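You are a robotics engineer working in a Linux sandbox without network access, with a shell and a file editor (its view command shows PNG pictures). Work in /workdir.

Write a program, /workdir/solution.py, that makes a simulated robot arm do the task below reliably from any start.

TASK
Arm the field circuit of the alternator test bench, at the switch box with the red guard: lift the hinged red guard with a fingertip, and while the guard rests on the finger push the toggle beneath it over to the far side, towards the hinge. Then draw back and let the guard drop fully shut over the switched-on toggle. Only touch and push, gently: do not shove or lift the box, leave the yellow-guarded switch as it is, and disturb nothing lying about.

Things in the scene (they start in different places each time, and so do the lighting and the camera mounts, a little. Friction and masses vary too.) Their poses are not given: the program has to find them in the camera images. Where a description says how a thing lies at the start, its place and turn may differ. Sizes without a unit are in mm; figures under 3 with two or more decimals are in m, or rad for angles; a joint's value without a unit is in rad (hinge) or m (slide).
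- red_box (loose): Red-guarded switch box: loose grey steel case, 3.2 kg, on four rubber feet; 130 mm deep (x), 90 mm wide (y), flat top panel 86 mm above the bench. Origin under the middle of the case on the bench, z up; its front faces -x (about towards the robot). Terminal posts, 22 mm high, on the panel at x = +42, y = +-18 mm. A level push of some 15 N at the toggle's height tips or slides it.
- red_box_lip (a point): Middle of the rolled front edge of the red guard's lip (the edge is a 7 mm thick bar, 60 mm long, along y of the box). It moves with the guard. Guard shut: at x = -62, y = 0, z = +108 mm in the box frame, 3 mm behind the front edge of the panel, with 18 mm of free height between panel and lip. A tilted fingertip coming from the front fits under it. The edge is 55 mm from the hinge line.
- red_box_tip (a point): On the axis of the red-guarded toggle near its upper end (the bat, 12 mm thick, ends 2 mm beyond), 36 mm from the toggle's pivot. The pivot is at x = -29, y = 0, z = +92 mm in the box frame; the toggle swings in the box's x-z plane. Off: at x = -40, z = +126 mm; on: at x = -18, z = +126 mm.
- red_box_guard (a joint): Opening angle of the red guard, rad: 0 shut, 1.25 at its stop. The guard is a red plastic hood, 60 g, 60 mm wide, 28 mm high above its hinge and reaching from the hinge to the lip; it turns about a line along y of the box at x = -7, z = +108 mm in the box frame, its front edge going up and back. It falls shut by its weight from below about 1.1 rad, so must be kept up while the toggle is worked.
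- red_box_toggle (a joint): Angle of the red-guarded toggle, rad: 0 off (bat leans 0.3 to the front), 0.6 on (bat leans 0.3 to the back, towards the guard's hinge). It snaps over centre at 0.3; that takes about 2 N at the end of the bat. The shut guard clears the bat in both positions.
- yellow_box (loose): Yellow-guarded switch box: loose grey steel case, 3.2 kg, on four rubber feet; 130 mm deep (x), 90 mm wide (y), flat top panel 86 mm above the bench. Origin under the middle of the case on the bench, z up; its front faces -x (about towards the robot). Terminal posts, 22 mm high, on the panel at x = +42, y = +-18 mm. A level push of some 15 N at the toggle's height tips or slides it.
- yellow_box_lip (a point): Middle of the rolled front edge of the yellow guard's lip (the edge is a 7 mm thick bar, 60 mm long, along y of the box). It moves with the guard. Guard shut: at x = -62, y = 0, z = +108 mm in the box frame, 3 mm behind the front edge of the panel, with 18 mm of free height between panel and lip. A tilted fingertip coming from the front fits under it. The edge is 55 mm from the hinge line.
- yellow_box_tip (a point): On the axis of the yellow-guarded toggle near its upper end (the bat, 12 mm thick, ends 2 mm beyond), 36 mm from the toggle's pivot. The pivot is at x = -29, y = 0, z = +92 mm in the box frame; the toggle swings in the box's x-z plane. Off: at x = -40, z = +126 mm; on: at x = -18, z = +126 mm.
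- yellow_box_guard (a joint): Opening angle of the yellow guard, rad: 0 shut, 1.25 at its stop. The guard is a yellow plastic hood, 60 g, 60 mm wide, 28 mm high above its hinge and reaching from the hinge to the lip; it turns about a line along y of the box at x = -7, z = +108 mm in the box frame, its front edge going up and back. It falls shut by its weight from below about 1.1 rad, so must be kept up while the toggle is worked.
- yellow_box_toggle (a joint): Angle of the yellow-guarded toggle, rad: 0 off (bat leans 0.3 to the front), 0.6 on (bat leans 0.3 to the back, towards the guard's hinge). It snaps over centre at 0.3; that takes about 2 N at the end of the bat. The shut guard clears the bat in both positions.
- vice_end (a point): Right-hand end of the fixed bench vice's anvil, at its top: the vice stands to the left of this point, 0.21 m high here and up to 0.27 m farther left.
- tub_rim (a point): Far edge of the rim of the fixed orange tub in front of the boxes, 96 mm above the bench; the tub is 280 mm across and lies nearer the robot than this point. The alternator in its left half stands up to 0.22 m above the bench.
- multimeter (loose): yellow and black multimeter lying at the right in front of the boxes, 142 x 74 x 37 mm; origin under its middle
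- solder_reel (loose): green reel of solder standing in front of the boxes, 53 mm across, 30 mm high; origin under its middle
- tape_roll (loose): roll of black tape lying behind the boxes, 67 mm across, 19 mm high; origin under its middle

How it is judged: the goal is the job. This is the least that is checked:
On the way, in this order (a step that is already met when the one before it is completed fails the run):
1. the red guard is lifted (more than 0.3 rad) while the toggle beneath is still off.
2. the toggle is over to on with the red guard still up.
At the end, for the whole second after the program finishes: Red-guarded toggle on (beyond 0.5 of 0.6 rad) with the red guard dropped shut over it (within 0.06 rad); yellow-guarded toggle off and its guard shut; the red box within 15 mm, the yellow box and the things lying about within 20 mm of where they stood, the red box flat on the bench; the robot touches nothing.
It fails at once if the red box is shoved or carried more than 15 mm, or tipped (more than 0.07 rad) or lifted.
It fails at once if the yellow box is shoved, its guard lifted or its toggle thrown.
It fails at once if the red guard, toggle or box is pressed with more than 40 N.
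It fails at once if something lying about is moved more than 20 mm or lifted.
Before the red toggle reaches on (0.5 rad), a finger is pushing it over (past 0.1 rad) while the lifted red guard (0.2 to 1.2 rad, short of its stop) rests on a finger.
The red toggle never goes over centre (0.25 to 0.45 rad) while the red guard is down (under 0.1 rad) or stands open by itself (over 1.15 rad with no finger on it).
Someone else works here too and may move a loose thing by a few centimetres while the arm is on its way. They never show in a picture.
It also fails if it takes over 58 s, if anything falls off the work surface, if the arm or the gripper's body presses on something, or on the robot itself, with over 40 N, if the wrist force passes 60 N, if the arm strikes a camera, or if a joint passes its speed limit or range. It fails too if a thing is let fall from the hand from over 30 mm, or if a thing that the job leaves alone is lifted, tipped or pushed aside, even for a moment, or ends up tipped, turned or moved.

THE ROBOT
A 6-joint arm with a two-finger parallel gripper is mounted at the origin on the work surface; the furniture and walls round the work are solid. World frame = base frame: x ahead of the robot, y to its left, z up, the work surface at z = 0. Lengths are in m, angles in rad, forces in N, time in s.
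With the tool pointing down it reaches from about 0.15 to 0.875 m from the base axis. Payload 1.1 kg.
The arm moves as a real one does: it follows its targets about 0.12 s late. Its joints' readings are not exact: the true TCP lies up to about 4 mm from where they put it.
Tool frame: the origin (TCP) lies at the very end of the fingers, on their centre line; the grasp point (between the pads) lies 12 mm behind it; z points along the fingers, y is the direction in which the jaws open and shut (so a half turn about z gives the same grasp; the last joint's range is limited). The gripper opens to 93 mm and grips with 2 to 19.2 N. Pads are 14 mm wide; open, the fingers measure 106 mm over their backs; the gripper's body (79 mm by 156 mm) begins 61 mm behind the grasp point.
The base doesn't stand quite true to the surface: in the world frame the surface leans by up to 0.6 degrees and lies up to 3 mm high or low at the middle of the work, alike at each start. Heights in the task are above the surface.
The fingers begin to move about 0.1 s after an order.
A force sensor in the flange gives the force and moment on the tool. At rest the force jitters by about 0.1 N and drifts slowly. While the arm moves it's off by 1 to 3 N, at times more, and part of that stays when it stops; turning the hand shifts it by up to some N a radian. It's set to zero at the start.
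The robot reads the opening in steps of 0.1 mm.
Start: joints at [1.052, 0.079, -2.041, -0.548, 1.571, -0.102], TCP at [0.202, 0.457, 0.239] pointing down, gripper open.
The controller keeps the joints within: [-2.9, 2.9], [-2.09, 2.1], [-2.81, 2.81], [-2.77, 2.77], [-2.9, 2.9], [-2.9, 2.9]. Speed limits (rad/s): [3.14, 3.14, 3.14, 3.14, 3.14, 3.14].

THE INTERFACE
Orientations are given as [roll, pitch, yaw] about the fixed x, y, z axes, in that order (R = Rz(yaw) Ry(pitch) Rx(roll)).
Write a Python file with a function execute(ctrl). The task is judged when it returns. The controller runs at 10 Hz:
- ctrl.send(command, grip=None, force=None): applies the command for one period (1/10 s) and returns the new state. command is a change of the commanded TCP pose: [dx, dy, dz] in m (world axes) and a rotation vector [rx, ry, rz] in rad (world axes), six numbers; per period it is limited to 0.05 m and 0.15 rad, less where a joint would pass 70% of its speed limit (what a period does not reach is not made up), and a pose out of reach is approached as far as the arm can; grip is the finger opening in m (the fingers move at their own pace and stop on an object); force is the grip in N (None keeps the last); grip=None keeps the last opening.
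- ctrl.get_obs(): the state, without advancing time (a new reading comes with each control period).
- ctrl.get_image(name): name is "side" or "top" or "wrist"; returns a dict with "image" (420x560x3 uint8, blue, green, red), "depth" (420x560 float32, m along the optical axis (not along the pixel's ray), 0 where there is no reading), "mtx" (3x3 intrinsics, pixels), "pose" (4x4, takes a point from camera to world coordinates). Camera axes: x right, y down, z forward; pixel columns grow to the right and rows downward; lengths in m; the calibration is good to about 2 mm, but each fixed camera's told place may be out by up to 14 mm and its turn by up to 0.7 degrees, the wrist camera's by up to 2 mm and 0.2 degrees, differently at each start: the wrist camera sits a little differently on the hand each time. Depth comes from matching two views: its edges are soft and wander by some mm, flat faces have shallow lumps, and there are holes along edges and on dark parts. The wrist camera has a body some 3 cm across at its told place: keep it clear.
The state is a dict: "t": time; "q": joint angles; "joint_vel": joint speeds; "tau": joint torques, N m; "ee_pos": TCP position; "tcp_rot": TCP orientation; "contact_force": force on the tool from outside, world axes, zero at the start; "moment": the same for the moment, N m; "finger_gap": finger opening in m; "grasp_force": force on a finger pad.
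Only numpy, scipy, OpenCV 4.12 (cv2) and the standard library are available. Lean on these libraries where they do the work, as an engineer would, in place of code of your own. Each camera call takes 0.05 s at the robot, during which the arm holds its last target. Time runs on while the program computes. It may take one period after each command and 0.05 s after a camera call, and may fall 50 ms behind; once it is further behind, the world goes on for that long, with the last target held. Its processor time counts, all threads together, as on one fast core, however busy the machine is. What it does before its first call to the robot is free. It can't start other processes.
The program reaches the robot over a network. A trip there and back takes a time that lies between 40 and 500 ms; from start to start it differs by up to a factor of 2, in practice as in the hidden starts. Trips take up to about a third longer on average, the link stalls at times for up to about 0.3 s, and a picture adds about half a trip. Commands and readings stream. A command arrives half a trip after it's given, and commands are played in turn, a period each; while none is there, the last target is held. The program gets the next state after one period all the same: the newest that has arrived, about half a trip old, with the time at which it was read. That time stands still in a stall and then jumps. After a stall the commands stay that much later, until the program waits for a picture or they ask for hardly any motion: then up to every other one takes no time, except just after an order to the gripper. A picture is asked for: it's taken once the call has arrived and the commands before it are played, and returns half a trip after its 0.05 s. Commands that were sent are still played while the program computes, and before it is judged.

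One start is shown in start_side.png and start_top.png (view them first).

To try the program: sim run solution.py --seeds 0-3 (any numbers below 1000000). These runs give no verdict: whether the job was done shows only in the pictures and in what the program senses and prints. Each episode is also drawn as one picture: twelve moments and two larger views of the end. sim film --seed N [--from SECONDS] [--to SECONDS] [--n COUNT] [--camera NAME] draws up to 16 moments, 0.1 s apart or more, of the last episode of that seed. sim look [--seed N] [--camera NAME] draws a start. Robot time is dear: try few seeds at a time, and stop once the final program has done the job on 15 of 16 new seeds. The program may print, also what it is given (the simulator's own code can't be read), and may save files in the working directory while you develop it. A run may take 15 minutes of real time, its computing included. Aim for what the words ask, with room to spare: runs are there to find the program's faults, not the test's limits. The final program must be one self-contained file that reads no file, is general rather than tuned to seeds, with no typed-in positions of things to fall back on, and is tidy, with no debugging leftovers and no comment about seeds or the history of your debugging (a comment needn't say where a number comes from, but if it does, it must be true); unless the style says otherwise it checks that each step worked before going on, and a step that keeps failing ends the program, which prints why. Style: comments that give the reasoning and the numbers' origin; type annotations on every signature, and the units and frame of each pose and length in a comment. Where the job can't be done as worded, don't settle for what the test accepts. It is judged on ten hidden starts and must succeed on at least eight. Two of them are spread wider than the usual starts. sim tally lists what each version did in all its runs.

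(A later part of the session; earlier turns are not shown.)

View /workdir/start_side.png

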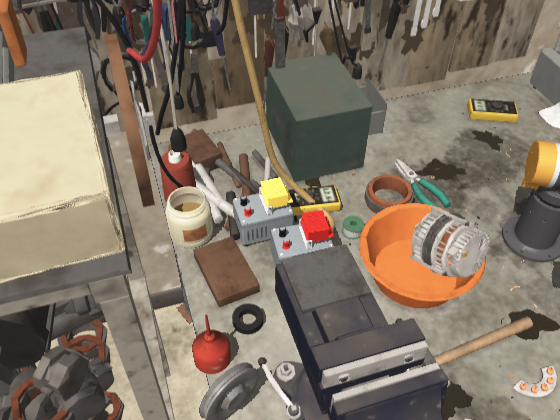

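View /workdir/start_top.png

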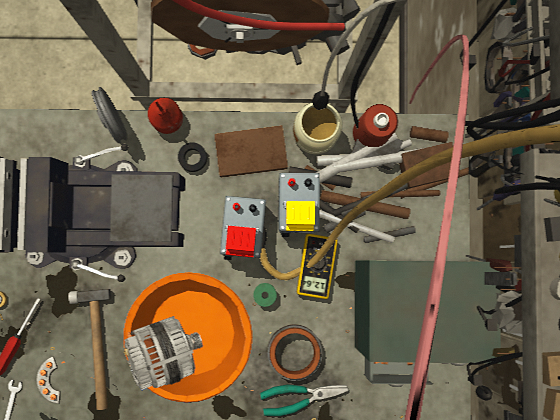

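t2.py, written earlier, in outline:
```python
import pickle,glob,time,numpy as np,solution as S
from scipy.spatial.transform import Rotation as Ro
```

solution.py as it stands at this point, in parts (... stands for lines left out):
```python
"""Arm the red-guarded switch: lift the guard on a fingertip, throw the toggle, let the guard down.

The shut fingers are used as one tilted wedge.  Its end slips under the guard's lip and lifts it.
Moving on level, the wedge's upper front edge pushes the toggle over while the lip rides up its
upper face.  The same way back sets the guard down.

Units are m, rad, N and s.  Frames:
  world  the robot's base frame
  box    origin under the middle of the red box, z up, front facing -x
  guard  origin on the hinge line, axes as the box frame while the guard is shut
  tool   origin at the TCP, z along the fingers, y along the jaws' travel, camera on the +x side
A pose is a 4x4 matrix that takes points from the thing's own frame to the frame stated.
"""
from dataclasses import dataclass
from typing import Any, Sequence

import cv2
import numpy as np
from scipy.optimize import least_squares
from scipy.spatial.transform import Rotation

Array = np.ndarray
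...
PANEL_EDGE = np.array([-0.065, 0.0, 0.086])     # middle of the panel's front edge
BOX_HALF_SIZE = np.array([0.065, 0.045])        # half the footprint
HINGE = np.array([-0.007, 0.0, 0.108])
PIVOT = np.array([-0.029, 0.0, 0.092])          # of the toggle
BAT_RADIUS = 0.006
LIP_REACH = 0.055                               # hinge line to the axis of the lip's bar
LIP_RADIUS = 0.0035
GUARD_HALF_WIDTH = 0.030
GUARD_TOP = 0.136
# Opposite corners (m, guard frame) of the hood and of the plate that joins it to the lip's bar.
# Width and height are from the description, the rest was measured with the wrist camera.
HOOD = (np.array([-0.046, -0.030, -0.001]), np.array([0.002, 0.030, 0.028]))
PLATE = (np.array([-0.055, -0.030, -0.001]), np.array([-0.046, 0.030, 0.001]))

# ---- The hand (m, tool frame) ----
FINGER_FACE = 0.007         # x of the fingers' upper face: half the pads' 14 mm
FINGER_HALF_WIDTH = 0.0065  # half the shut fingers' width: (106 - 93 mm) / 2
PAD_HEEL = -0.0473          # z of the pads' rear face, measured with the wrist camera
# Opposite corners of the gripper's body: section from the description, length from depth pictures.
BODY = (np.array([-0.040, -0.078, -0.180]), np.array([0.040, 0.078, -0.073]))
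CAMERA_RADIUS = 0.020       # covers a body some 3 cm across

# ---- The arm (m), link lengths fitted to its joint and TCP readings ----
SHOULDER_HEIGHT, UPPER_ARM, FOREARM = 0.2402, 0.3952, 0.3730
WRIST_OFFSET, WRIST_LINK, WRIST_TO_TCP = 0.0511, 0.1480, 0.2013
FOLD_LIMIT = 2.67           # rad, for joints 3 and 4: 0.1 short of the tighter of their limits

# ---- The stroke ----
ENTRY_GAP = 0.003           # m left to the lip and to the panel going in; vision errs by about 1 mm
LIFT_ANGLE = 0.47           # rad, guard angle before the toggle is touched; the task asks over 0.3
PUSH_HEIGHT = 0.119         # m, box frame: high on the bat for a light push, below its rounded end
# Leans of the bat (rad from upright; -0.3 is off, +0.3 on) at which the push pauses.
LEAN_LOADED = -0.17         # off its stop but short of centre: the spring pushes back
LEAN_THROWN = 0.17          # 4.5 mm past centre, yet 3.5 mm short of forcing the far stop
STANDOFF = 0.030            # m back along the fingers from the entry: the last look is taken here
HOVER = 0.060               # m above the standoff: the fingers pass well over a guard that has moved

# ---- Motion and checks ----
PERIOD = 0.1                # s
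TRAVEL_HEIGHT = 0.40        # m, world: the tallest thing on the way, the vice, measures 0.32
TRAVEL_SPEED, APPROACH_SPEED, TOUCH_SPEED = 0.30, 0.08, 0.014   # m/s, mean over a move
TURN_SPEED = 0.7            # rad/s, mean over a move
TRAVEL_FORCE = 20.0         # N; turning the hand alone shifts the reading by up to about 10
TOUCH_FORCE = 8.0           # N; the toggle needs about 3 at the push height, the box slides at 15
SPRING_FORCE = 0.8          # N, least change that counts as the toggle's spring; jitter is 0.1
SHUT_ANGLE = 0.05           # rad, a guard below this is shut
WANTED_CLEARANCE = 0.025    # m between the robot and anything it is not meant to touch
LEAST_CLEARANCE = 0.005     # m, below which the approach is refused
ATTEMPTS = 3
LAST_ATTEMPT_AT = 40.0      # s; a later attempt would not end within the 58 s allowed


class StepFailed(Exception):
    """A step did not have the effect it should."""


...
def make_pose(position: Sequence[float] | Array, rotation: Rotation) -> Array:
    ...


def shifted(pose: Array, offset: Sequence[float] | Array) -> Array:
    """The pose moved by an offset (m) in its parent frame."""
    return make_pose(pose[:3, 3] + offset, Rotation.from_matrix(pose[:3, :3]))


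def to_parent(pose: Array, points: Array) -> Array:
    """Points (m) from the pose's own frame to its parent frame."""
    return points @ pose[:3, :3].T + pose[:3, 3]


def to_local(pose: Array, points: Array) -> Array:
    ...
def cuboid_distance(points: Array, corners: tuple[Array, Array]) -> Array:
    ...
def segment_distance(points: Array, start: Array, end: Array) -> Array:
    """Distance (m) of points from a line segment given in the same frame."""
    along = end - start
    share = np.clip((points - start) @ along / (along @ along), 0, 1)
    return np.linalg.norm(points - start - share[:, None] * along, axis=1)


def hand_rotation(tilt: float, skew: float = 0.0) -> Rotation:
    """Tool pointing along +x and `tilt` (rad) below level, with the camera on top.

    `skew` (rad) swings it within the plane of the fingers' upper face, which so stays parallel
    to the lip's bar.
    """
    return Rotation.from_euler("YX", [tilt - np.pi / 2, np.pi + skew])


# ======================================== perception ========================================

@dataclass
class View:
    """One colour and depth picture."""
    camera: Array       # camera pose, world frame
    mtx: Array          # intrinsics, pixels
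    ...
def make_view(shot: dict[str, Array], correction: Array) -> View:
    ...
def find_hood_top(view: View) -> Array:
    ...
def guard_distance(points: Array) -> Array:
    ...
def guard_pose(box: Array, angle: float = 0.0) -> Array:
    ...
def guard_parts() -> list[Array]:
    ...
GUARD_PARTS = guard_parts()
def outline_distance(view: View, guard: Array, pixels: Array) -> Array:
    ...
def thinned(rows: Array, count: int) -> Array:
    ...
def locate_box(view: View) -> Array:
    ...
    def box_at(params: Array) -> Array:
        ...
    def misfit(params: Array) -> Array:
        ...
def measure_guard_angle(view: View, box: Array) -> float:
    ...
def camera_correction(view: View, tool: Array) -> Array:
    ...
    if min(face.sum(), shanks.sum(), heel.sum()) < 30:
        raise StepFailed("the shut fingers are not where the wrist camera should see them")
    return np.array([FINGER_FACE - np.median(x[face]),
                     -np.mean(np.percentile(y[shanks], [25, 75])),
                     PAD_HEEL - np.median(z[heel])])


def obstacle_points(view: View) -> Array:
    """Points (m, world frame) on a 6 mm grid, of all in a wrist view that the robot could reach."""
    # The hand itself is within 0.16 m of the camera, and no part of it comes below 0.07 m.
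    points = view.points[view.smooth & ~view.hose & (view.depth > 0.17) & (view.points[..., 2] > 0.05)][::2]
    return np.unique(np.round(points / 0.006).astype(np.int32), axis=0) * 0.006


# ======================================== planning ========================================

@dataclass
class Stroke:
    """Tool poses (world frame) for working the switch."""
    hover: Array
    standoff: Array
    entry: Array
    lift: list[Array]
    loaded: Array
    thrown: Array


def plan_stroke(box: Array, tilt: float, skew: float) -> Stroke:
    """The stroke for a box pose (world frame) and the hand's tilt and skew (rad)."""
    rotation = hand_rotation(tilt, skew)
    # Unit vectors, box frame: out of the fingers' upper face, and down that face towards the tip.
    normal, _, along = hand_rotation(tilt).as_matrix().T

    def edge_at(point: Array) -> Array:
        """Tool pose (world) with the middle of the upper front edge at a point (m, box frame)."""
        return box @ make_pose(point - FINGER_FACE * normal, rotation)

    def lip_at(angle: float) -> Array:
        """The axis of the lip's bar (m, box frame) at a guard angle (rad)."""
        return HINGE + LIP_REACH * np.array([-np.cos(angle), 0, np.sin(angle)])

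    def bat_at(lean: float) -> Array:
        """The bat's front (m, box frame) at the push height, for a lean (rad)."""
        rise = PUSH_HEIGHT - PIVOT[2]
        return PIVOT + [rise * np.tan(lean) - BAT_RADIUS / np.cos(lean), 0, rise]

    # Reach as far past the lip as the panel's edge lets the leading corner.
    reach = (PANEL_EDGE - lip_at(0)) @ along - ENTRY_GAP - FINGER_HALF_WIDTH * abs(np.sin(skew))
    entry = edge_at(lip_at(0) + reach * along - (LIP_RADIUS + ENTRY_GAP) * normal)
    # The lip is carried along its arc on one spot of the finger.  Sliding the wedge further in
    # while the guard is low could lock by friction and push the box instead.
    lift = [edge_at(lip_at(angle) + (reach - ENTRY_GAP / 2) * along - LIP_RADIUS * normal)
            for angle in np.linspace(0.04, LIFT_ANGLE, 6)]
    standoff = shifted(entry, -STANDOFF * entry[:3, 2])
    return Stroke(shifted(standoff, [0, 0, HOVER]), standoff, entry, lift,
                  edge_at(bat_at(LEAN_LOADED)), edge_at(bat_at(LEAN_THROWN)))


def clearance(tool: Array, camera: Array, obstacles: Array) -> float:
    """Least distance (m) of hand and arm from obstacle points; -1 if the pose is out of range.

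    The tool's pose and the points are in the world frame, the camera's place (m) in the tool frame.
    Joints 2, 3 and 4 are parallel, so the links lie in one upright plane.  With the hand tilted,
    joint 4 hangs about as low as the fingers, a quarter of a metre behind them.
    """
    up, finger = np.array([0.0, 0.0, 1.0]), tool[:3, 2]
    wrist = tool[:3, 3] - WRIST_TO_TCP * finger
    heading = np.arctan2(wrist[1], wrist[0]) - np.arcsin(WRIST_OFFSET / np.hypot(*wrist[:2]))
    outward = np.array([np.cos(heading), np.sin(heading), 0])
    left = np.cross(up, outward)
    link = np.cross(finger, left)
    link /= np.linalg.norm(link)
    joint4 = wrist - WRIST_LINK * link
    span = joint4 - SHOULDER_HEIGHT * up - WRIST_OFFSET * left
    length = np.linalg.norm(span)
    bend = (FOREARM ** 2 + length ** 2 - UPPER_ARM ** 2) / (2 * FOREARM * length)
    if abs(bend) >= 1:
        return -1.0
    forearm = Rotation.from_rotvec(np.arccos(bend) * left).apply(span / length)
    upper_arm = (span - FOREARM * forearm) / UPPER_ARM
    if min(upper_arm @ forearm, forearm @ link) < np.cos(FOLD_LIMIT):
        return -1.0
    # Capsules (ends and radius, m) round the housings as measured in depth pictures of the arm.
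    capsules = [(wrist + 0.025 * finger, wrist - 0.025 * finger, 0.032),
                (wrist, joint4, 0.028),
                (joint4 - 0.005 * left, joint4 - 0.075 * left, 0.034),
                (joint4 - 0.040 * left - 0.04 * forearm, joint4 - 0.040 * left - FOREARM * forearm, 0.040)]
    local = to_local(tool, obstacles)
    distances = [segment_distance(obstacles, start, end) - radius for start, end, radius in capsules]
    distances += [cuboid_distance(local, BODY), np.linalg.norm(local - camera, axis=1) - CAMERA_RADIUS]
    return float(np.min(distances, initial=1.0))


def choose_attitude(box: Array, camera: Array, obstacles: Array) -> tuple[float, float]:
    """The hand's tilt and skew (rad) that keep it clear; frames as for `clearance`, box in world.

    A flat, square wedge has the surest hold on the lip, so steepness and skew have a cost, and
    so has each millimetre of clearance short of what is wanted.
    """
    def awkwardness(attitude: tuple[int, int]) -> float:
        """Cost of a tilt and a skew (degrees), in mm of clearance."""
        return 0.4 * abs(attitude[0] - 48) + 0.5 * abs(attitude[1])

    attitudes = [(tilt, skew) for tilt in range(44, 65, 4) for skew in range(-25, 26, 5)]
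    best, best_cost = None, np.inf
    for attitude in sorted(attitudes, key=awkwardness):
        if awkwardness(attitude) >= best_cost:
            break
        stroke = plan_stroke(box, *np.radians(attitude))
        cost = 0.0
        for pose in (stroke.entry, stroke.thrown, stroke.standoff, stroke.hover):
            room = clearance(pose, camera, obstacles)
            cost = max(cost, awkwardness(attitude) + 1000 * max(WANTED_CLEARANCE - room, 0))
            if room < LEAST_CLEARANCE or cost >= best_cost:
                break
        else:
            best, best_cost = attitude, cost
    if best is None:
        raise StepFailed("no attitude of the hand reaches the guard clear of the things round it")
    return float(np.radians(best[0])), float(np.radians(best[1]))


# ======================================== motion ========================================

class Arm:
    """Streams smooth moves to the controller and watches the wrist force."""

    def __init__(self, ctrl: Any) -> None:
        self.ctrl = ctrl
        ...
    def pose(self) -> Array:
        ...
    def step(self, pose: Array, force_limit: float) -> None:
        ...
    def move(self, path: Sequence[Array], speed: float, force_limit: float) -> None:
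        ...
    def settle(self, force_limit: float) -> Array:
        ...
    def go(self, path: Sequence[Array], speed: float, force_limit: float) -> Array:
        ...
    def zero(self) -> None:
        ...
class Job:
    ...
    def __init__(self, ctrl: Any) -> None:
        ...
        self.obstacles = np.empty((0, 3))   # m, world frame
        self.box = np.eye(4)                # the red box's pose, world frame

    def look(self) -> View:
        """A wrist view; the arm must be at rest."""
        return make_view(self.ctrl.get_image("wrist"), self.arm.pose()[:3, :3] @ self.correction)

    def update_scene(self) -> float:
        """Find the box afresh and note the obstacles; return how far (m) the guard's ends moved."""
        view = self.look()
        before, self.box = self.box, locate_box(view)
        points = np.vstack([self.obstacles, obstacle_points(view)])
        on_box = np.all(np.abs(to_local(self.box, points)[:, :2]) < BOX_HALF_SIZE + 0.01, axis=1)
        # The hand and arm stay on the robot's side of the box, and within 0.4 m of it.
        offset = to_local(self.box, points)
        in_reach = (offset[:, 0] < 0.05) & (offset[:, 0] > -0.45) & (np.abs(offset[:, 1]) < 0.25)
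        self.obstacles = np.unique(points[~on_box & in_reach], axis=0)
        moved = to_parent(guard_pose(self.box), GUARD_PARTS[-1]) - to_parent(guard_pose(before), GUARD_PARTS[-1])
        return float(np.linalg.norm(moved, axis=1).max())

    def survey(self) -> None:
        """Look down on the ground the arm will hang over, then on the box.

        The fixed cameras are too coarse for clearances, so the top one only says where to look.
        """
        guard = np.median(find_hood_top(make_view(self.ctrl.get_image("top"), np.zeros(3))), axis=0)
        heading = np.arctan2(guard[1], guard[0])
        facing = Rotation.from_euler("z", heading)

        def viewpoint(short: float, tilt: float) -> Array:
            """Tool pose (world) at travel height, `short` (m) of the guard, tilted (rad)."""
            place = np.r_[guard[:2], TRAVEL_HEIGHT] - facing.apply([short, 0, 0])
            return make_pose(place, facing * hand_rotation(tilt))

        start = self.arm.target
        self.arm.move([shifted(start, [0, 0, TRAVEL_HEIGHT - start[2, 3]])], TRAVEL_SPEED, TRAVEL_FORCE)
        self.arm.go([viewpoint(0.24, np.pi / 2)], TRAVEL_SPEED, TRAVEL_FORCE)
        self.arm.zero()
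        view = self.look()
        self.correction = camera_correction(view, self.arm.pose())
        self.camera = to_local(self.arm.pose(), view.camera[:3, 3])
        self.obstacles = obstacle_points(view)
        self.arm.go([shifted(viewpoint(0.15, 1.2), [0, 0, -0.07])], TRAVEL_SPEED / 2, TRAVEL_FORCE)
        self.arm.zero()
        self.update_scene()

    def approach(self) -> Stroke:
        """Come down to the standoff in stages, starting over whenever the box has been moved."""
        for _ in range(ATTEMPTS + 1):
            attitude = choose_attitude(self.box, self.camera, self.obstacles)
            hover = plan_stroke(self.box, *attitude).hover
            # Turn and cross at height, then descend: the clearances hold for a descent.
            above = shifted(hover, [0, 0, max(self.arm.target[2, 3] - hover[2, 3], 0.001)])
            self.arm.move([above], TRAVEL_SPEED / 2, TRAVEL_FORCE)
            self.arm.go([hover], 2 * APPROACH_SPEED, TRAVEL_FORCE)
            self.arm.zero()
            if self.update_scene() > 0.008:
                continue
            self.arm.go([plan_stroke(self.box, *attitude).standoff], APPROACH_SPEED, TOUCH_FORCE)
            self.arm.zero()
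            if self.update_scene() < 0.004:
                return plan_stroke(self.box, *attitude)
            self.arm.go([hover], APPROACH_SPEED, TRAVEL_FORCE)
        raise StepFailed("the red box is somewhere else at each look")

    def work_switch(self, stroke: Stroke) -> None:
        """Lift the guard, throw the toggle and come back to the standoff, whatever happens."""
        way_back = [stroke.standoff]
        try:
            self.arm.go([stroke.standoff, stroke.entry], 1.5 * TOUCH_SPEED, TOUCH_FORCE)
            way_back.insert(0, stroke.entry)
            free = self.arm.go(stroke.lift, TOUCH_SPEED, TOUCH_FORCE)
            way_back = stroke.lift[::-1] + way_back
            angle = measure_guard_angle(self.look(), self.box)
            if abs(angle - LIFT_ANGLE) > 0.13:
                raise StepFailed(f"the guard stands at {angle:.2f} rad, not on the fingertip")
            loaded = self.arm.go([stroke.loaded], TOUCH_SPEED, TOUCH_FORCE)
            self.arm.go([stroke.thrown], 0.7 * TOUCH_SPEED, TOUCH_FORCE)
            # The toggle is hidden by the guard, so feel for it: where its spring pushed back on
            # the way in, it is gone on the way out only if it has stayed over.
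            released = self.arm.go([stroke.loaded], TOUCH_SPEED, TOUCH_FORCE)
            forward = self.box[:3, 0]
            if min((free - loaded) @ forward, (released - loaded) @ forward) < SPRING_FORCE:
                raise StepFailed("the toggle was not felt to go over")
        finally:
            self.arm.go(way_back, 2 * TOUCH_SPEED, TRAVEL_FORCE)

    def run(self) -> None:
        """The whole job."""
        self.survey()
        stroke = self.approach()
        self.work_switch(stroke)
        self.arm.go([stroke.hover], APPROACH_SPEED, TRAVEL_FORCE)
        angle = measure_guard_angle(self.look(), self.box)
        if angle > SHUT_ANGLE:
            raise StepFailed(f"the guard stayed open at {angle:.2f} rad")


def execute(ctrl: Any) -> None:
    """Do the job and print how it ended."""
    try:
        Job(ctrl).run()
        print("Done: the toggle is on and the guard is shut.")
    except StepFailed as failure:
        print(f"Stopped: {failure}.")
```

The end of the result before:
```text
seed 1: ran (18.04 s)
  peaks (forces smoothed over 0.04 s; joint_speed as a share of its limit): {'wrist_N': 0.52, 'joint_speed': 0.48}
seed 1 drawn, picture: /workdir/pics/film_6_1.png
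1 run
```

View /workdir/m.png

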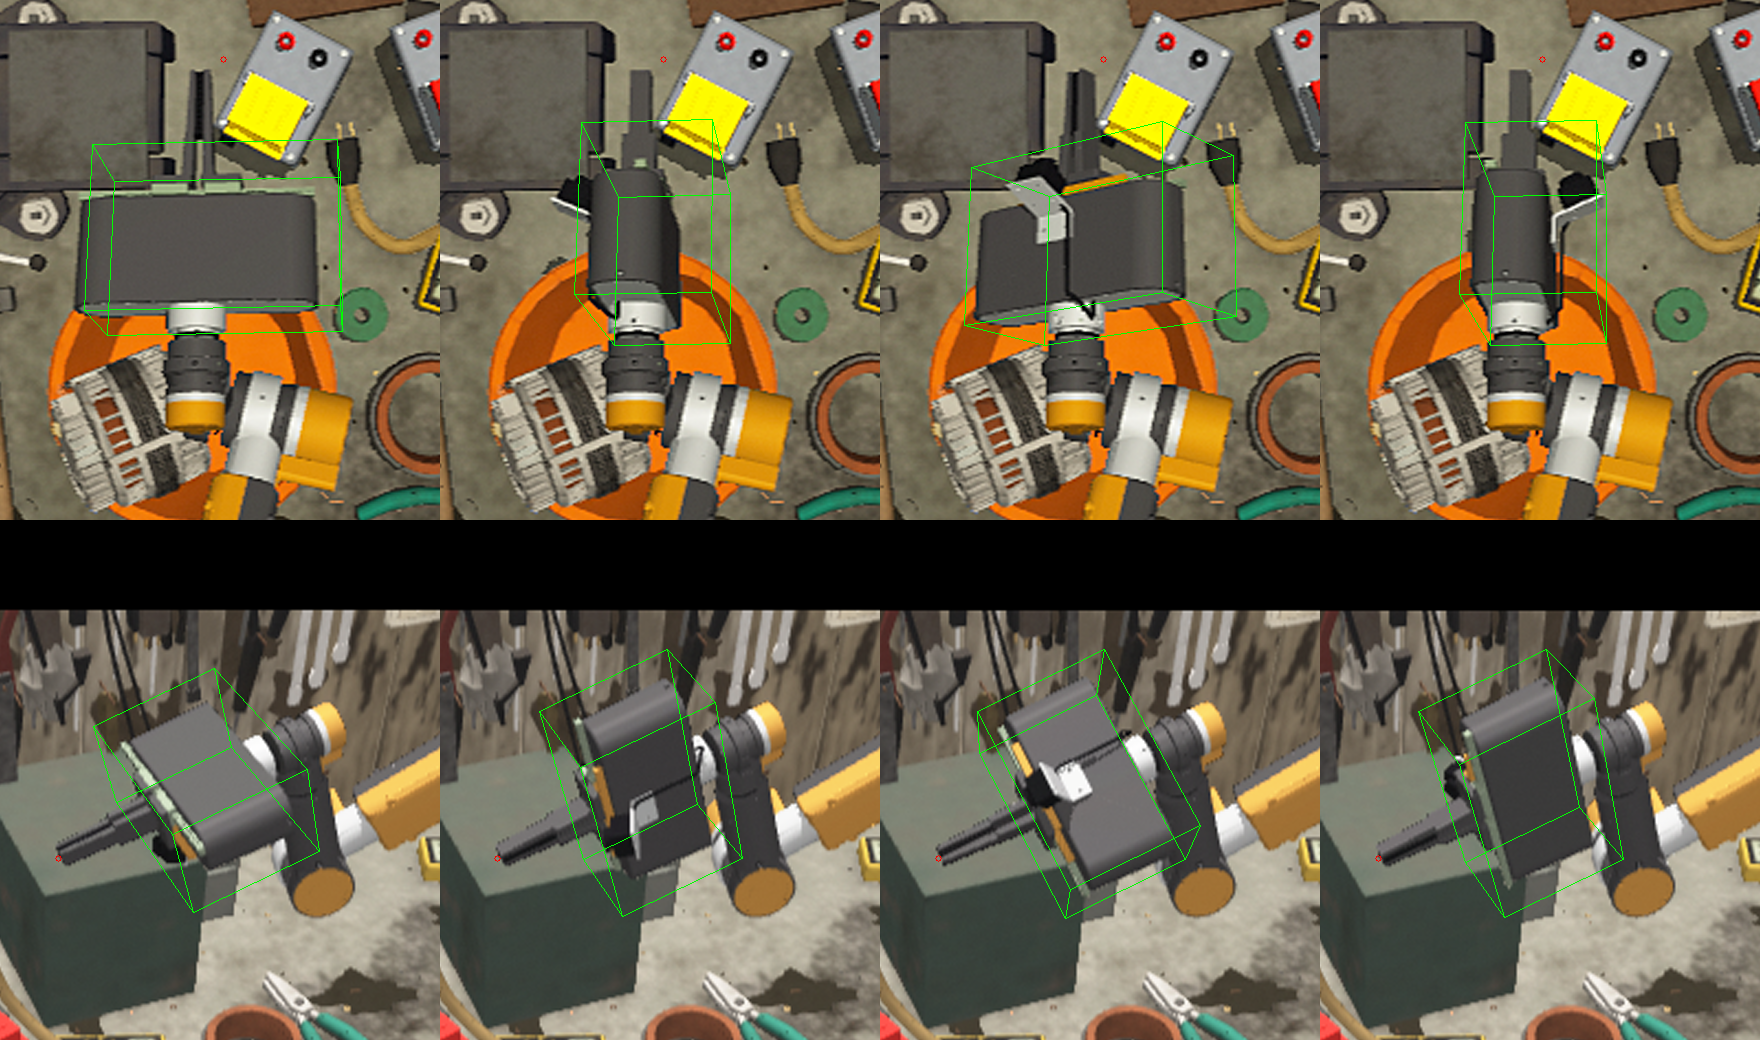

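```bash
cd /workdir; python - <<'E'
s=open('solution.py').read()
def rep(a,b):
    global s
    assert s.count(a)==1,a
    s=s.replace(a,b)
rep('''# Opposite corners of the gripper's body: section from the description, length from depth pictures.
BODY = (np.array([-0.040, -0.078, -0.180]), np.array([0.040, 0.078, -0.073]))
''','''# Opposite corners of the gripper's housing, the finger carriages and the bracket under the housing:
# the description's 79 by 156 mm, divided up as the pictures show it.
HAND_PARTS = [(np.array([-0.024, -0.078, -0.172]), np.array([0.024, 0.078, -0.086])),
              (np.array([-0.020, -0.030, -0.090]), np.array([0.020, 0.030, -0.073])),
              (np.array([-0.057, -0.022, -0.135]), np.array([0.000, 0.022, -0.080]))]
''')
rep('''    distances += [cuboid_distance(local, BODY), np.linalg.norm(local - camera, axis=1) - CAMERA_RADIUS]
''','''    distances += [cuboid_distance(local, part) for part in HAND_PARTS]
    distances.append(np.linalg.norm(local - camera, axis=1) - CAMERA_RADIUS)
''')
open('solution.py','w').write(s)
E
cat > t3.py <<'E'
from t2 import *
from multiprocessing import Pool
def job(a):
    i,a,b,tag=a
    B=box(*a); O=np.vstack([P,S.to_parent(box(*b),Y)]); O=O[np.linalg.norm(O[:,:2]-a[:2],axis=1)<.36]; O=O[O[:,2]>.07]
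    out=[]
    for rolls,offs in (([0],[0]),([0],[0,-.014,.014]),([-90,90],[0,-.014,.014]),([-20,20],[0,-.014,.014])):
      best=(-99,)
      for t in (48,52,56,60):
        for sk in sorted(range(-40,41,5),key=abs):
          s=S.plan_stroke(B,np.radians(t),np.radians(sk))
          for ro in rolls:
           for off in offs:
            M=S.make_pose([0,0,0],Ro.from_euler('z',ro,degrees=True)); o=B[:3,1]*off; c=99
            for p in (S.shifted(s.entry,o),s.thrown,s.loaded,S.shifted(s.standoff,o)):
                c=min(c,S.clearance(p@M,cam,O)*1000)
                if c<=best[0]: break
            if c>best[0]+1: best=(round(c),t,sk,ro,off)
          if best[0]>=15: break
        if best[0]>=15: break
      out.append(best)
      if out[0][0]>=15: break
    if len(out)>1 or out[0][1]>52 or abs(out[0][2])>30: print(i,tag,a*[1000,1000,1],out,flush=True)
J=[]
for i,r in enumerate(np.load('poses.npy')): J+=[(i,r[:3],r[3:],'R'),(i,r[3:],r[:3],'y')]
Pool(4).map(job,J,1)
E
OMP_NUM_THREADS=1 python t3.py | sort -n
```

```text
hose left 35
1 y [561. -52. -27.] [(18, 60, 35, 0, 0)]
2 R [555. -91. -23.] [(19, 56, 20, 0, 0)]
5 y [ 619. -121.    7.] [(10, 60, 25, 0, 0), (13, 60, -15, 0, 0.014), (9, 56, 40, -90, -0.014), (16, 56, -5, 20, 0.014)]
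9 R [ 589. -297.   -0.] [(5, 60, -10, 0, 0), (11, 60, -5, 0, 0.014), (19, 48, -5, -90, 0.014), (19, 60, 0, -20, 0.014)]
11 y [ 589. -186.  -32.] [(19, 48, 40, 0, 0)]
13 y [540. -52. -24.] [(15, 60, 30, 0, 0)]
16 R [ 579. -327.   -0.] [(13, 60, -35, 0, 0), (15, 60, -25, 0, 0.014), (17, 48, -20, -90, 0.014), (17, 52, -25, -20, 0.014)]
20 R [ 537. -321.  -22.] [(22, 56, -25, 0, 0)]
21 y [ 608. -187.  -32.] [(22, 48, 40, 0, 0)]
22 R [ 551. -335.   25.] [(-9, 56, -40, 0, 0), (0, 60, -40, 0, 0.014), (19, 56, -40, 90, 0.014), (6, 60, -40, -20, 0.014)]
24 R [ 577. -327.    2.] [(15, 56, -35, 0, 0)]
28 y [ 646. -100.   -0.] [(11, 60, -10, 0, 0), (14, 56, -5, 0, 0.014), (13, 60, -10, 90, 0.014), (17, 56, 0, 20, 0.014)]
29 y [ 531. -168.  -23.] [(18, 48, 35, 0, 0)]
33 y [649. -83.  12.] [(17, 56, -5, 0, 0)]
34 y [ 564. -314.   -8.] [(11, 48, -20, 0, 0), (11, 48, -20, 0, 0), (21, 48, -15, -90, 0), (12, 56, -30, 20, -0.014)]
36 R [491. -71. -14.] [(17, 56, 20, 0, 0)]
37 R [ 541. -356.   18.] [(-15, 60, -40, 0, 0), (-8, 60, -40, 0, 0.014), (10, 56, -40, 90, 0.014), (-4, 60, -40, -20, 0.014)]
40 y [523. -63. -11.] [(18, 56, 20, 0, 0)]
45 R [602. -85.  14.] [(9, 60, -10, 0, 0), (14, 60, -5, 0, 0.014), (10, 56, -5, -90, 0.014), (15, 60, 0, 20, 0.014)]
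46 y [ 550. -358.   12.] [(-13, 60, -40, 0, 0), (-5, 60, -40, 0, 0.014), (16, 52, -40, 90, 0.014), (-2, 52, -40, -20, 0.014)]
49 y [ 543. -363.   16.] [(-18, 56, -40, 0, 0), (-10, 60, -40, 0, 0.014), (7, 56, -40, 90, 0.014), (-7, 56, -40, -20, 0.014)]
50 R [587. -55.  14.] [(12, 48, 5, 0, 0), (15, 48, 10, 0, 0.014), (25, 48, 5, 90, -0.014), (18, 48, 10, -20, 0.014)]
51 y [512. -39. -14.] [(16, 60, 30, 0, 0)]
52 y [608. -36. -17.] [(15, 56, 35, 0, 0)]
54 R [ 534. -355.   11.] [(-9, 60, -40, 0, 0), (-4, 60, -40, 0, 0.014), (16, 60, -35, 90, 0.014), (3, 60, -40, -20, 0.014)]
54 y [492. -76.   4.] [(15, 48, 40, 0, 0)]
55 R [ 534. -312.    8.] [(13, 60, -35, 0, 0), (14, 56, -30, 0, 0.014), (21, 48, -25, -90, 0.014), (15, 56, -30, -20, 0.014)]
60 R [ 594. -330.   31.] [(20, 60, 40, 0, 0)]
63 y [603. -34. -25.] [(4, 56, 35, 0, 0), (4, 60, 35, 0, 0), (16, 60, 30, -90, -0.014), (12, 60, 30, 20, -0.014)]
66 R [ 578. -330.    5.] [(16, 60, -40, 0, 0)]
72 y [523. -65. -29.] [(16, 60, 30, 0, 0)]
74 y [650. -47.   3.] [(6, 48, 10, 0, 0), (6, 48, 10, 0, 0), (16, 48, 10, -90, 0), (10, 60, 15, -20, 0)]
77 y [632. -40. -14.] [(15, 56, 35, 0, 0)]
78 R [ 573. -329.   33.] [(2, 60, 40, 0, 0), (10, 60, 40, 0, -0.014), (17, 56, 40, 90, -0.014), (17, 56, 40, 20, -0.014)]
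78 y [531. -67.  -7.] [(15, 48, 40, 0, 0)]
```

```bash
cd /workdir; python - <<'E'
s=open('solution.py').read()
def rep(a,b):
    global s
    assert s.count(a)==1,a
    s=s.replace(a,b)
def between(a,b,new):
    global s
    i=s.index(a); j=s.index(b,i) if b else len(s)
    s=s[:i]+new+s[j:]
rep('''upper face.  The same way back sets the guard down.''','''upper face.  Drawing the wedge back and down sets the guard down again.''')
rep("from dataclasses import dataclass\n","from dataclasses import dataclass\nfrom itertools import product\n")
between('FINGER_FACE =','PAD_HEEL','''FINGER_FACE = 0.007         # axis to face of the shut fingers, whose end is 14 by 13 mm: taken as square
''')
rep("# rad, for joints 3 and 4: 0.1 short of the tighter of their limits","# rad, for joints 3, 4 and 6: 0.1 short of the tightest of their limits")
between('# ---- The stroke','# ---- Motion','''# ---- The stroke ----
ENTRY_GAP = 0.0025          # m left to the lip and to the panel going in; vision repeats within 1 mm
SLIDE_OUT = 0.0035          # m the wedge is eased out from under the lip while lifting it
LEAST_LIFT = 0.47           # rad, guard angle before the toggle is touched; the task asks over 0.3
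FREE_WEDGE = 0.42           # rad between finger and guard at which the lip slides for friction up to 2.2
PUSH_RADIUS = 0.029         # m from the pivot: high on the bat for a light push, below its rounded end
# Leans of the bat, rad from upright.
LEAN_OFF = -0.3
LEAN_LOADED = -0.17         # off its stop but short of centre: the spring pushes back
LEAN_THROWN = 0.17          # 5 mm past centre, yet 4 mm short of forcing the far stop
STANDOFF = 0.030            # m back along the fingers from the entry: the last look is taken here
HOVER = 0.060               # m above the standoff: the fingers pass well over a guard that has moved

''')
rep('''TRAVEL_SPEED, APP''','''TURN_HEIGHT = 0.32          # m, world: the hand can turn here above the 0.22 m things round the boxes
TRAVEL_SPEED, APP''')
rep("TOUCH_FORCE = 8.0           # N; the toggle needs about 3 at the push height, the box slides at 15","TOUCH_FORCE = 9.0           # N; the toggle needs about 3 where it is pushed, the box slides at 15")
rep("WANTED_CLEARANCE = 0.025","WANTED_CLEARANCE = 0.020")
rep("LEAST_CLEARANCE = 0.005","LEAST_CLEARANCE = 0.004")
between('def hand_rotation','# ======================================== perception','''def hand_rotation(tilt: float, skew: float = 0.0, roll: float = 0.0) -> Rotation:
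    """Tool pointing along +x and `tilt` (rad) below level, with the camera on top.

    `skew` (rad) swings its tip to the left within the plane of the fingers' upper face, which so
    stays parallel to the lip's bar.  `roll` (rad) then turns it about the fingers.
    """
    return Rotation.from_euler("YXZ", [tilt - np.pi / 2, np.pi + skew, roll])


''')
between('def obstacle_points','def clearance','''def obstacle_points(view: View) -> Array:
    """Points (m, world frame) on a 6 mm grid, of the things in a wrist view to keep clear of.

    The hose is left out: it may hang right across the guard, so no approach could avoid it.
    """
    # The hand itself is within 0.17 m of the camera; nothing under 0.06 m high comes near the robot.
    solid = view.smooth & ~view.hose & (view.depth > 0.17) & (view.points[..., 2] > 0.06)
    # Stray depth readings come in specks, real things in patches.
    _, labels, stats, _ = cv2.connectedComponentsWithStats(solid.astype(np.uint8), connectivity=4)
    points = view.points[solid & (stats[labels, cv2.CC_STAT_AREA] > 150)][::2]
    return np.unique(np.round(points / 0.006).astype(np.int32), axis=0) * 0.006


# ======================================== planning ========================================

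@dataclass(frozen=True)
class Attitude:
    """How the hand meets the guard; the angles (rad, box frame) are those of `hand_rotation`."""
    tilt: float
    skew: float
    roll: float     # 0, or a quarter turn that stands the wide housing on edge
    side: float     # m along the lip from its middle, box frame

    def awkwardness(self) -> float:
        """Its cost in mm of clearance: a flat, square, centred wedge has the surest hold."""
        tilt, skew, roll = np.degrees([self.tilt, self.skew, self.roll])
        return 0.5 * abs(tilt - 47) + 0.005 * skew ** 2 + 0.06 * abs(roll) + 150 * abs(self.side)


ATTITUDES = sorted((Attitude(*np.radians(angles), side)
                    for *angles, side in product(range(44, 61, 4), range(-40, 41, 5), (0, -90, 90),
                                                 (0.0, -0.014, 0.014))),
                   key=Attitude.awkwardness)


@dataclass
class Stroke:
    """Tool poses (world frame) for working the switch, in the order they are passed."""
    hover: Array
    standoff: Array
    entry: Array
    lift: list[Array]
    lift_angle: float   # rad, where the lift leaves the guard
    load: list[Array]
    throw: list[Array]
    set_down: Array


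def plan_stroke(box: Array, attitude: Attitude) -> Stroke:
    """The stroke for a box pose (world frame)."""
    rotation = hand_rotation(attitude.tilt, attitude.skew, attitude.roll)
    # Unit vectors, box frame: out of the fingers' upper face, and down that face towards the tip.
    normal, _, along = hand_rotation(attitude.tilt).as_matrix().T

    def edge_at(point: Array) -> Array:
        """Tool pose (world) with the middle of the upper front edge at a point (m, box frame)."""
        return box @ make_pose(point - FINGER_FACE * normal, rotation)

    def under_lip(angle: float, depth: float, gap: float, side: float) -> Array:
        """Tool pose (world) with the leading corner `depth` past the lip and `gap` under it (m)."""
        lip = HINGE + [-LIP_REACH * np.cos(angle), side, LIP_REACH * np.sin(angle)]
        lead = FINGER_FACE * abs(np.sin(attitude.skew))
        return edge_at(lip + (depth - lead) * along - (LIP_RADIUS + gap) * normal)

    def on_bat(lean: float, radius: float = PUSH_RADIUS, gap: float = 0.0) -> Array:
        """Tool pose (world) with the edge `gap` (m) off the leaning bat, `radius` (m) up it."""
        axis = np.array([np.sin(lean), 0, np.cos(lean)])
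        edge = np.cos(attitude.skew) * np.array([0, 1, 0]) - np.sin(attitude.skew) * along
        push = np.cross(edge, axis)
        return edge_at(PIVOT + radius * axis - (BAT_RADIUS + gap) * push / np.linalg.norm(push))

    # Go as deep as the panel's edge allows, then rise straight up to meet the lip.
    deepest = (PANEL_EDGE - HINGE + [LIP_REACH, 0, 0]) @ along - ENTRY_GAP
    entry = under_lip(0.0, deepest, ENTRY_GAP, attitude.side)
    met = deepest - ENTRY_GAP * np.tan(attitude.tilt)
    # While the guard is low, the rubber pads would lock on a lip that had to slide up them and
    # push the box instead.  So carry the lip along its arc, easing out, until it can slide.
    lift_angle = max(LEAST_LIFT, attitude.tilt - FREE_WEDGE)
    lift = [under_lip(share * lift_angle, met - SLIDE_OUT * min(1.5 * share, 1), 0.0,
                      (1 - share) * attitude.side) for share in np.linspace(0, 1, 7)]
    standoff = shifted(entry, -STANDOFF * entry[:3, 2])
    return Stroke(
        hover=shifted(standoff, [0, 0, HOVER]), standoff=standoff, entry=entry,
        lift=lift, lift_angle=lift_angle,
        # Come down in front of the bat, then follow its arc so as not to rub along it.
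        load=[on_bat(LEAN_OFF, PUSH_RADIUS + 0.003, 0.003), on_bat(LEAN_OFF), on_bat(LEAN_LOADED)],
        throw=[on_bat(0.0), on_bat(LEAN_THROWN)],
        # On a straight line to here the lip only slides towards the tip, and it lands on its stop.
        set_down=under_lip(0.0, 0.003, 0.001, attitude.side))


''')
rep("min(upper_arm @ forearm, forearm @ link)","min(upper_arm @ forearm, forearm @ link, link @ tool[:3, 0])")
between('def choose_attitude','# ======================================== motion','''def stroke_clearance(stroke: Stroke, camera: Array, obstacles: Array, floor: float = -1.0) -> float:
    """Least `clearance` (m) over the stroke's outermost poses; stops early once below `floor` (m)."""
    room = np.inf
    for pose in (stroke.entry, stroke.throw[-1], stroke.load[1], stroke.standoff, stroke.hover):
        room = min(room, clearance(pose, camera, obstacles))
        if room < floor:
            break
    return room


def choose_attitude(box: Array, camera: Array, obstacles: Array) -> Attitude:
    """The attitude with the least awkwardness plus millimetres of clearance short of that wanted.

    The box's pose and the obstacle points are in the world frame, the camera (m) in the tool frame.
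    """
    best, best_cost = None, np.inf
    for attitude in ATTITUDES:
        spare = best_cost - attitude.awkwardness()
        if spare <= 0:
            break
        floor = max(LEAST_CLEARANCE, WANTED_CLEARANCE - spare / 1000)
        room = stroke_clearance(plan_stroke(box, attitude), camera, obstacles, floor)
        if room > floor:
            best, best_cost = attitude, attitude.awkwardness() + 1000 * max(WANTED_CLEARANCE - room, 0)
    if best is None:
        raise StepFailed("no attitude of the hand reaches the guard clear of the things round it")
    return best


''')
between('    def update_scene',None,'''    def update_scene(self) -> float:
        """Find the box afresh and add to the obstacles; return how far (m) the lip has moved."""
        self.arm.zero()
        view = self.look()
        before, self.box = self.box, locate_box(view)
        points = np.vstack([self.obstacles, obstacle_points(view)])
        local = to_local(self.box, points)
        on_box = np.all(np.abs(local[:, :2]) < BOX_HALF_SIZE + 0.01, axis=1)
        # The low parts of the robot stay in front of the box's rear, and within 0.42 m of its middle.
        in_reach = (local[:, 0] < BOX_HALF_SIZE[0]) & (np.linalg.norm(local[:, :2], axis=1) < 0.42)
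        self.obstacles = np.unique(points[in_reach & ~on_box], axis=0)
        lips = [to_parent(guard_pose(box), GUARD_PARTS[-1]) for box in (before, self.box)]
        return float(np.linalg.norm(lips[1] - lips[0], axis=1).max())

    def survey(self) -> None:
        """Look down on the ground the arm will hang over, then on the box.

        The fixed cameras are too coarse for clearances, so the top one only says where to look.
        """
        guard = np.median(find_hood_top(make_view(self.ctrl.get_image("top"), np.zeros(3))), axis=0)
        facing = Rotation.from_euler("z", np.arctan2(guard[1], guard[0]))

        def viewpoint(short: float, height: float, tilt: float) -> Array:
            """Tool pose (world) `short` (m) of the guard, at a height (m) and a tilt (rad)."""
            place = np.r_[guard[:2], height] - facing.apply([short, 0, 0])
            return make_pose(place, facing * hand_rotation(tilt))

        self.arm.move([at_height(self.arm.target, TRAVEL_HEIGHT)], TRAVEL_SPEED, TRAVEL_FORCE)
        self.arm.go([viewpoint(0.28, TRAVEL_HEIGHT, np.pi / 2)], TRAVEL_SPEED, TRAVEL_FORCE)
        self.arm.zero()
        view = self.look()
        self.correction = camera_correction(view, self.arm.pose())
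        self.camera = to_local(self.arm.pose(), view.camera[:3, 3])
        # The box may yet be moved, so leave its surroundings to the looks that locate it.
        points = obstacle_points(view)
        self.obstacles = points[np.linalg.norm(points[:, :2] - guard[:2], axis=1) > 0.11]
        self.arm.go([viewpoint(0.15, TURN_HEIGHT, 1.2)], TRAVEL_SPEED / 2, TRAVEL_FORCE)
        self.update_scene()

    def approach(self) -> Stroke:
        """Come down to the standoff in stages, planning anew whenever a look shows a change."""
        for _ in range(ATTEMPTS + 1):
            attitude = choose_attitude(self.box, self.camera, self.obstacles)
            stroke = plan_stroke(self.box, attitude)
            room = min(stroke_clearance(stroke, self.camera, self.obstacles), WANTED_CLEARANCE)
            # The clearances hold for a straight descent, so turn and cross above everything.
            self.arm.move([at_height(self.arm.target, TURN_HEIGHT)], TRAVEL_SPEED / 2, TRAVEL_FORCE)
            self.arm.move([at_height(stroke.hover, TURN_HEIGHT)], TRAVEL_SPEED / 2, TRAVEL_FORCE)
            for stage, speed in (("hover", 2 * APPROACH_SPEED), ("standoff", APPROACH_SPEED)):
                self.arm.go([getattr(stroke, stage)], speed, TRAVEL_FORCE)
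                moved = self.update_scene()
                stroke = plan_stroke(self.box, attitude)
                if moved > 0.006 or stroke_clearance(stroke, self.camera, self.obstacles) < room / 2:
                    break
            else:
                return stroke
        raise StepFailed("the scene is different at each look")

    def work_switch(self, stroke: Stroke) -> None:
        """Lift the guard and throw the toggle; whatever happens, come back out to the hover pose."""
        way_back = [stroke.standoff]
        try:
            self.arm.go([stroke.standoff, stroke.entry], 1.5 * TOUCH_SPEED, TOUCH_FORCE)
            way_back = [stroke.set_down, stroke.standoff]
            free = self.arm.go(stroke.lift, TOUCH_SPEED, TOUCH_FORCE)
            angle = measure_guard_angle(self.look(), self.box)
            if abs(angle - stroke.lift_angle) > 0.13:
                raise StepFailed(f"the guard stands at {angle:.2f} rad, not on the fingertip")
            loaded = self.arm.go(stroke.load, TOUCH_SPEED, TOUCH_FORCE)
            self.arm.go(stroke.throw, 0.7 * TOUCH_SPEED, TOUCH_FORCE)
            # The toggle is hidden by the guard, so feel for it: where its spring pushed back on
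            # the way in, it is gone on the way out only if it has stayed over.
            released = self.arm.go(stroke.load[-1:], TOUCH_SPEED, TOUCH_FORCE)
            forward = self.box[:3, 0]
            if min((free - loaded) @ forward, (released - loaded) @ forward) < SPRING_FORCE:
                raise StepFailed("the toggle was not felt to go over")
        finally:
            self.arm.move(way_back, 1.5 * TOUCH_SPEED, TRAVEL_FORCE)
            self.arm.go([stroke.hover], APPROACH_SPEED, TRAVEL_FORCE)

    def run(self) -> None:
        """The whole job, with fresh attempts at the switch while time allows."""
        self.survey()
        for attempt in range(1, ATTEMPTS + 1):
            try:
                self.work_switch(self.approach())
                break
            except StepFailed as failure:
                if attempt == ATTEMPTS or self.arm.state["t"] > LAST_ATTEMPT_AT:
                    raise
                print(f"Trying again: {failure}.")
        angle = measure_guard_angle(self.look(), self.box)
        if angle > SHUT_ANGLE:
            raise StepFailed(f"the guard stayed open at {angle:.2f} rad")


def execute(ctrl: Any) -> None:
    """Do the job and print how it ended."""
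    try:
        Job(ctrl).run()
        print("Done: the toggle is on and the guard is shut.")
    except StepFailed as failure:
        print(f"Stopped: {failure}.")
''')
rep('''def to_parent(''','''def at_height(pose: Array, height: float) -> Array:
    """The pose (world frame) moved straight up or down to a height (m)."""
    return shifted(pose, [0, 0, height - pose[2, 3]])


def to_parent(''')
rep("LAST_ATTEMPT_AT = 40.0 ","LAST_ATTEMPT_AT = 33.0 ")
open('solution.py','w').write(s)
d=open('dbg.txt').read()
i=d.index('def _f(');j=d.index("wrap('choose_att")
d=d[:i]+'''def _f(r,a):
    return np.degrees([r.tilt,r.skew,r.roll]),r.side,'room %.0f'%(stroke_clearance(plan_stroke(a[0],r),a[1],a[2])*1000),len(a[2])
'''+d[j:]
open('dbg.txt','w').write(d)
E
cat > t3.py <<'E'
from t2 import *
from multiprocessing import Pool
def job(a):
    i,a,b,tag=a
    B=box(*a); O=np.vstack([P,S.to_parent(box(*b),Y)]); l=S.to_local(B,O); O=O[(l[:,0]<.065)&(np.linalg.norm(l[:,:2],axis=1)<.42)]
    t=time.process_time()
    try: A=S.choose_attitude(B,cam,O)
    except S.StepFailed: print(i,tag,'FAIL'); return
    if tag=='R': print(i,tag,a*[1000,1000,1],np.degrees([A.tilt,A.skew,A.roll]),A.side,round(S.stroke_clearance(S.plan_stroke(B,A),cam,O)*1000),len(O),round(time.process_time()-t,1),flush=True)
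J=[]
for i,r in enumerate(np.load('poses.npy')): J+=[(i,r[:3],r[3:],'R'),(i,r[3:],r[:3],'y')]
Pool(4).map(job,J,1)
E
OMP_NUM_THREADS=1 python t3.py | sort -n
```

```text
0 R [617. -70.  -8.] [52. 15.  0.] 0.0 24 5891 0.4
hose left 35
1 R [ 572. -272.   20.] [ 48. -25.   0.] 0.0 23 5723 0.5
2 R [555. -91. -23.] [56. 25.  0.] 0.0 28 7350 1.7
3 R [ 506. -228.    9.] [48.  0.  0.] 0.0 33 6743 0.1
4 R [624. -93.  14.] [48.  0.  0.] 0.0 20 5759 0.1
5 R [ 456. -148.  -14.] [52.  5.  0.] 0.0 21 7309 0.4
6 R [539. -43.  -2.] [52. 20.  0.] -0.014 20 6697 1.5
7 R [ 532. -224.   16.] [48.  0.  0.] 0.0 22 6635 0.1
8 R [ 455. -157.   -0.] [48.  5.  0.] 0.0 22 6914 0.1
9 R [ 589. -297.   -0.] [ 48. -10. -90.] 0.0 25 5655 0.9
10 R [518. -76.  -8.] [56. 15.  0.] 0.0 21 7435 1.0
11 R [525. -69.   0.] [52. 15.  0.] 0.0 20 7127 0.5
12 R [ 561. -230.  -12.] [48.  5.  0.] 0.0 26 6936 0.1
13 R [ 537. -192.  -21.] [52.  0.  0.] 0.0 25 7649 0.3
14 R [ 551. -283.   12.] [ 48. -20.   0.] 0.014 19 6051 0.8
15 R [ 583. -115.  -15.] [52. 10.  0.] 0.0 23 7092 0.4
16 R [ 579. -327.   -0.] [ 48. -25.  90.] 0.014 23 5416 2.7
17 R [ 568. -134.  -11.] [52.  5.  0.] 0.0 28 7430 0.4
18 R [ 578. -199.   -0.] [48.  0.  0.] 0.0 20 6973 0.1
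19 R [ 536. -183.  -21.] [52.  0.  0.] 0.0 25 7735 0.2
20 R [ 537. -321.  -22.] [ 48. -10.  90.] 0.0 20 5368 1.2
21 R [582. -36.  -9.] [52. 30.  0.] 0.0 20 6028 1.1
22 R [ 551. -335.   25.] [ 56. -40.  90.] 0.014 19 4631 4.5
23 R [511. -56.  -0.] [56. 20.  0.] 0.0 20 6847 1.5
24 R [ 577. -327.    2.] [ 48. -25. -90.] 0.014 23 5461 3.0
25 R [ 618. -106.  -30.] [56. 10.  0.] 0.0 21 6520 0.6
26 R [ 600. -147.   14.] [ 52. -10.   0.] 0.0 25 6811 0.2
27 R [ 540. -280.   -0.] [ 48. -15.   0.] 0.0 22 6616 0.1
28 R [ 480. -119.  -27.] [56. 15.  0.] 0.0 20 7473 0.7
29 R [522. -50.   8.] [52. 15.  0.] 0.0 19 6626 0.4
30 R [ 515. -115.   -0.] [48. 15.  0.] 0.0 22 7552 0.2
31 R [ 528. -285.   -0.] [ 48. -15.   0.] 0.0 22 6386 0.1
32 R [ 592. -207.  -19.] [48. 15.  0.] 0.0 22 6541 0.2
33 R [ 579. -179.  -19.] [52.  0.  0.] 0.0 25 6963 0.2
34 R [ 532. -157.   -0.] [48.  5.  0.] 0.0 22 7600 0.1
35 R [ 518. -111.   -0.] [48. 15.  0.] 0.0 21 7441 0.2
36 R [491. -71. -14.] [60. 20.  0.] 0.0 21 7446 1.9
37 R [ 541. -356.   18.] [ 56. -40.  90.] 0.014 10 4585 5.0
38 R [586. -90.  24.] [48.  0.  0.] 0.0 21 6344 0.1
39 R [ 559. -232.  -17.] [48.  5.  0.] 0.0 20 6872 0.1
40 R [ 543. -249.   -5.] [48.  0.  0.] 0.0 34 7064 0.0
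41 R [ 641. -132.   18.] [48.  0.  0.] 0.0 29 5628 0.1
42 R [534. -86.   9.] [48. 10.  0.] 0.0 21 7079 0.2
43 R [ 590. -166.   23.] [48.  0.  0.] 0.0 33 6696 0.1
44 R [542. -74.  24.] [48.  0.  0.] 0.0 24 6427 0.1
45 R [602. -85.  14.] [56. -5.  0.] 0.014 12 6189 6.1
46 R [ 490. -124.  -11.] [52.  5.  0.] 0.0 20 7566 0.3
47 R [ 601. -163.   -0.] [48.  5.  0.] 0.0 20 6735 0.2
48 R [ 579. -136.  -12.] [52.  0.  0.] 0.0 21 7250 0.4
49 R [573. -98. -15.] [52. 15.  0.] 0.0 22 7221 0.6
50 R [587. -55.  14.] [ 48.  10. -90.] 0.0 27 6012 1.0
51 R [ 548. -268.   -5.] [48. -5.  0.] 0.0 26 6729 0.1
52 R [ 535. -206.   12.] [48.  0.  0.] 0.0 43 6753 0.1
53 R [ 537. -228.   21.] [48. -5.  0.] 0.0 24 6247 0.1
54 R [ 534. -355.   11.] [ 60. -40.  90.] 0.0 18 4851 4.9
55 R [ 534. -312.    8.] [ 48. -25. -90.] 0.014 21 5551 3.2
56 R [ 644. -129.   11.] [ 52. -10.   0.] 0.0 23 5500 0.3
57 R [ 574. -160.    9.] [48.  0.  0.] 0.0 22 7313 0.1
58 R [ 565. -292.  -20.] [48. -5.  0.] 0.0 19 5709 0.2
59 R [ 584. -250.  -14.] [48.  0.  0.] 0.0 24 6247 0.0
60 R [ 594. -330.   31.] [60. 40.  0.] 0.0 21 3881 3.6
61 R [ 536. -304.    2.] [ 52. -25.   0.] 0.0 19 5966 1.1
62 R [ 556. -297.   11.] [ 48. -20. -90.] 0.0 21 5754 1.3
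63 R [ 533. -178.   -0.] [48.  5.  0.] 0.0 25 7564 0.1
64 R [ 581. -252.   14.] [ 48. -10.   0.] 0.0 28 6197 0.1
65 R [ 552. -295.   -8.] [ 48. -15.   0.] 0.0 20 6064 0.1
66 R [ 578. -330.    5.] [ 52. -30.  90.] 0.0 20 5461 3.3
67 R [ 583. -270.   14.] [ 48. -15.   0.] 0.0 19 5936 0.2
68 R [ 627. -100.   20.] [48.  0.  0.] 0.0 24 5729 0.1
69 R [ 553. -125.   11.] [48.  0.  0.] 0.0 22 7297 0.1
70 R [ 580. -102.   -0.] [48. 15.  0.] 0.0 23 7035 0.3
71 R [614. -88.  34.] [ 52. -15.   0.] 0.0 21 5733 0.5
72 R [ 542. -282.    2.] [ 48. -15.   0.] 0.0 22 6547 0.2
73 R [ 446. -267.    3.] [ 48. -10.   0.] 0.0 26 6174 0.2
74 R [ 593. -180.    5.] [48.  0.  0.] 0.0 22 6654 0.1
75 R [559. -94.  18.] [48.  0.  0.] 0.0 26 6804 0.1
76 R [587. -89.  34.] [48. -5.  0.] 0.0 22 6050 0.1
77 R [ 446. -154.  -19.] [52.  5.  0.] 0.0 20 7394 0.3
78 R [ 573. -329.   33.] [60. 40.  0.] -0.014 10 4253 3.9
79 R [501. -80.  14.] [48. 20.  0.] 0.0 20 6664 0.2
```

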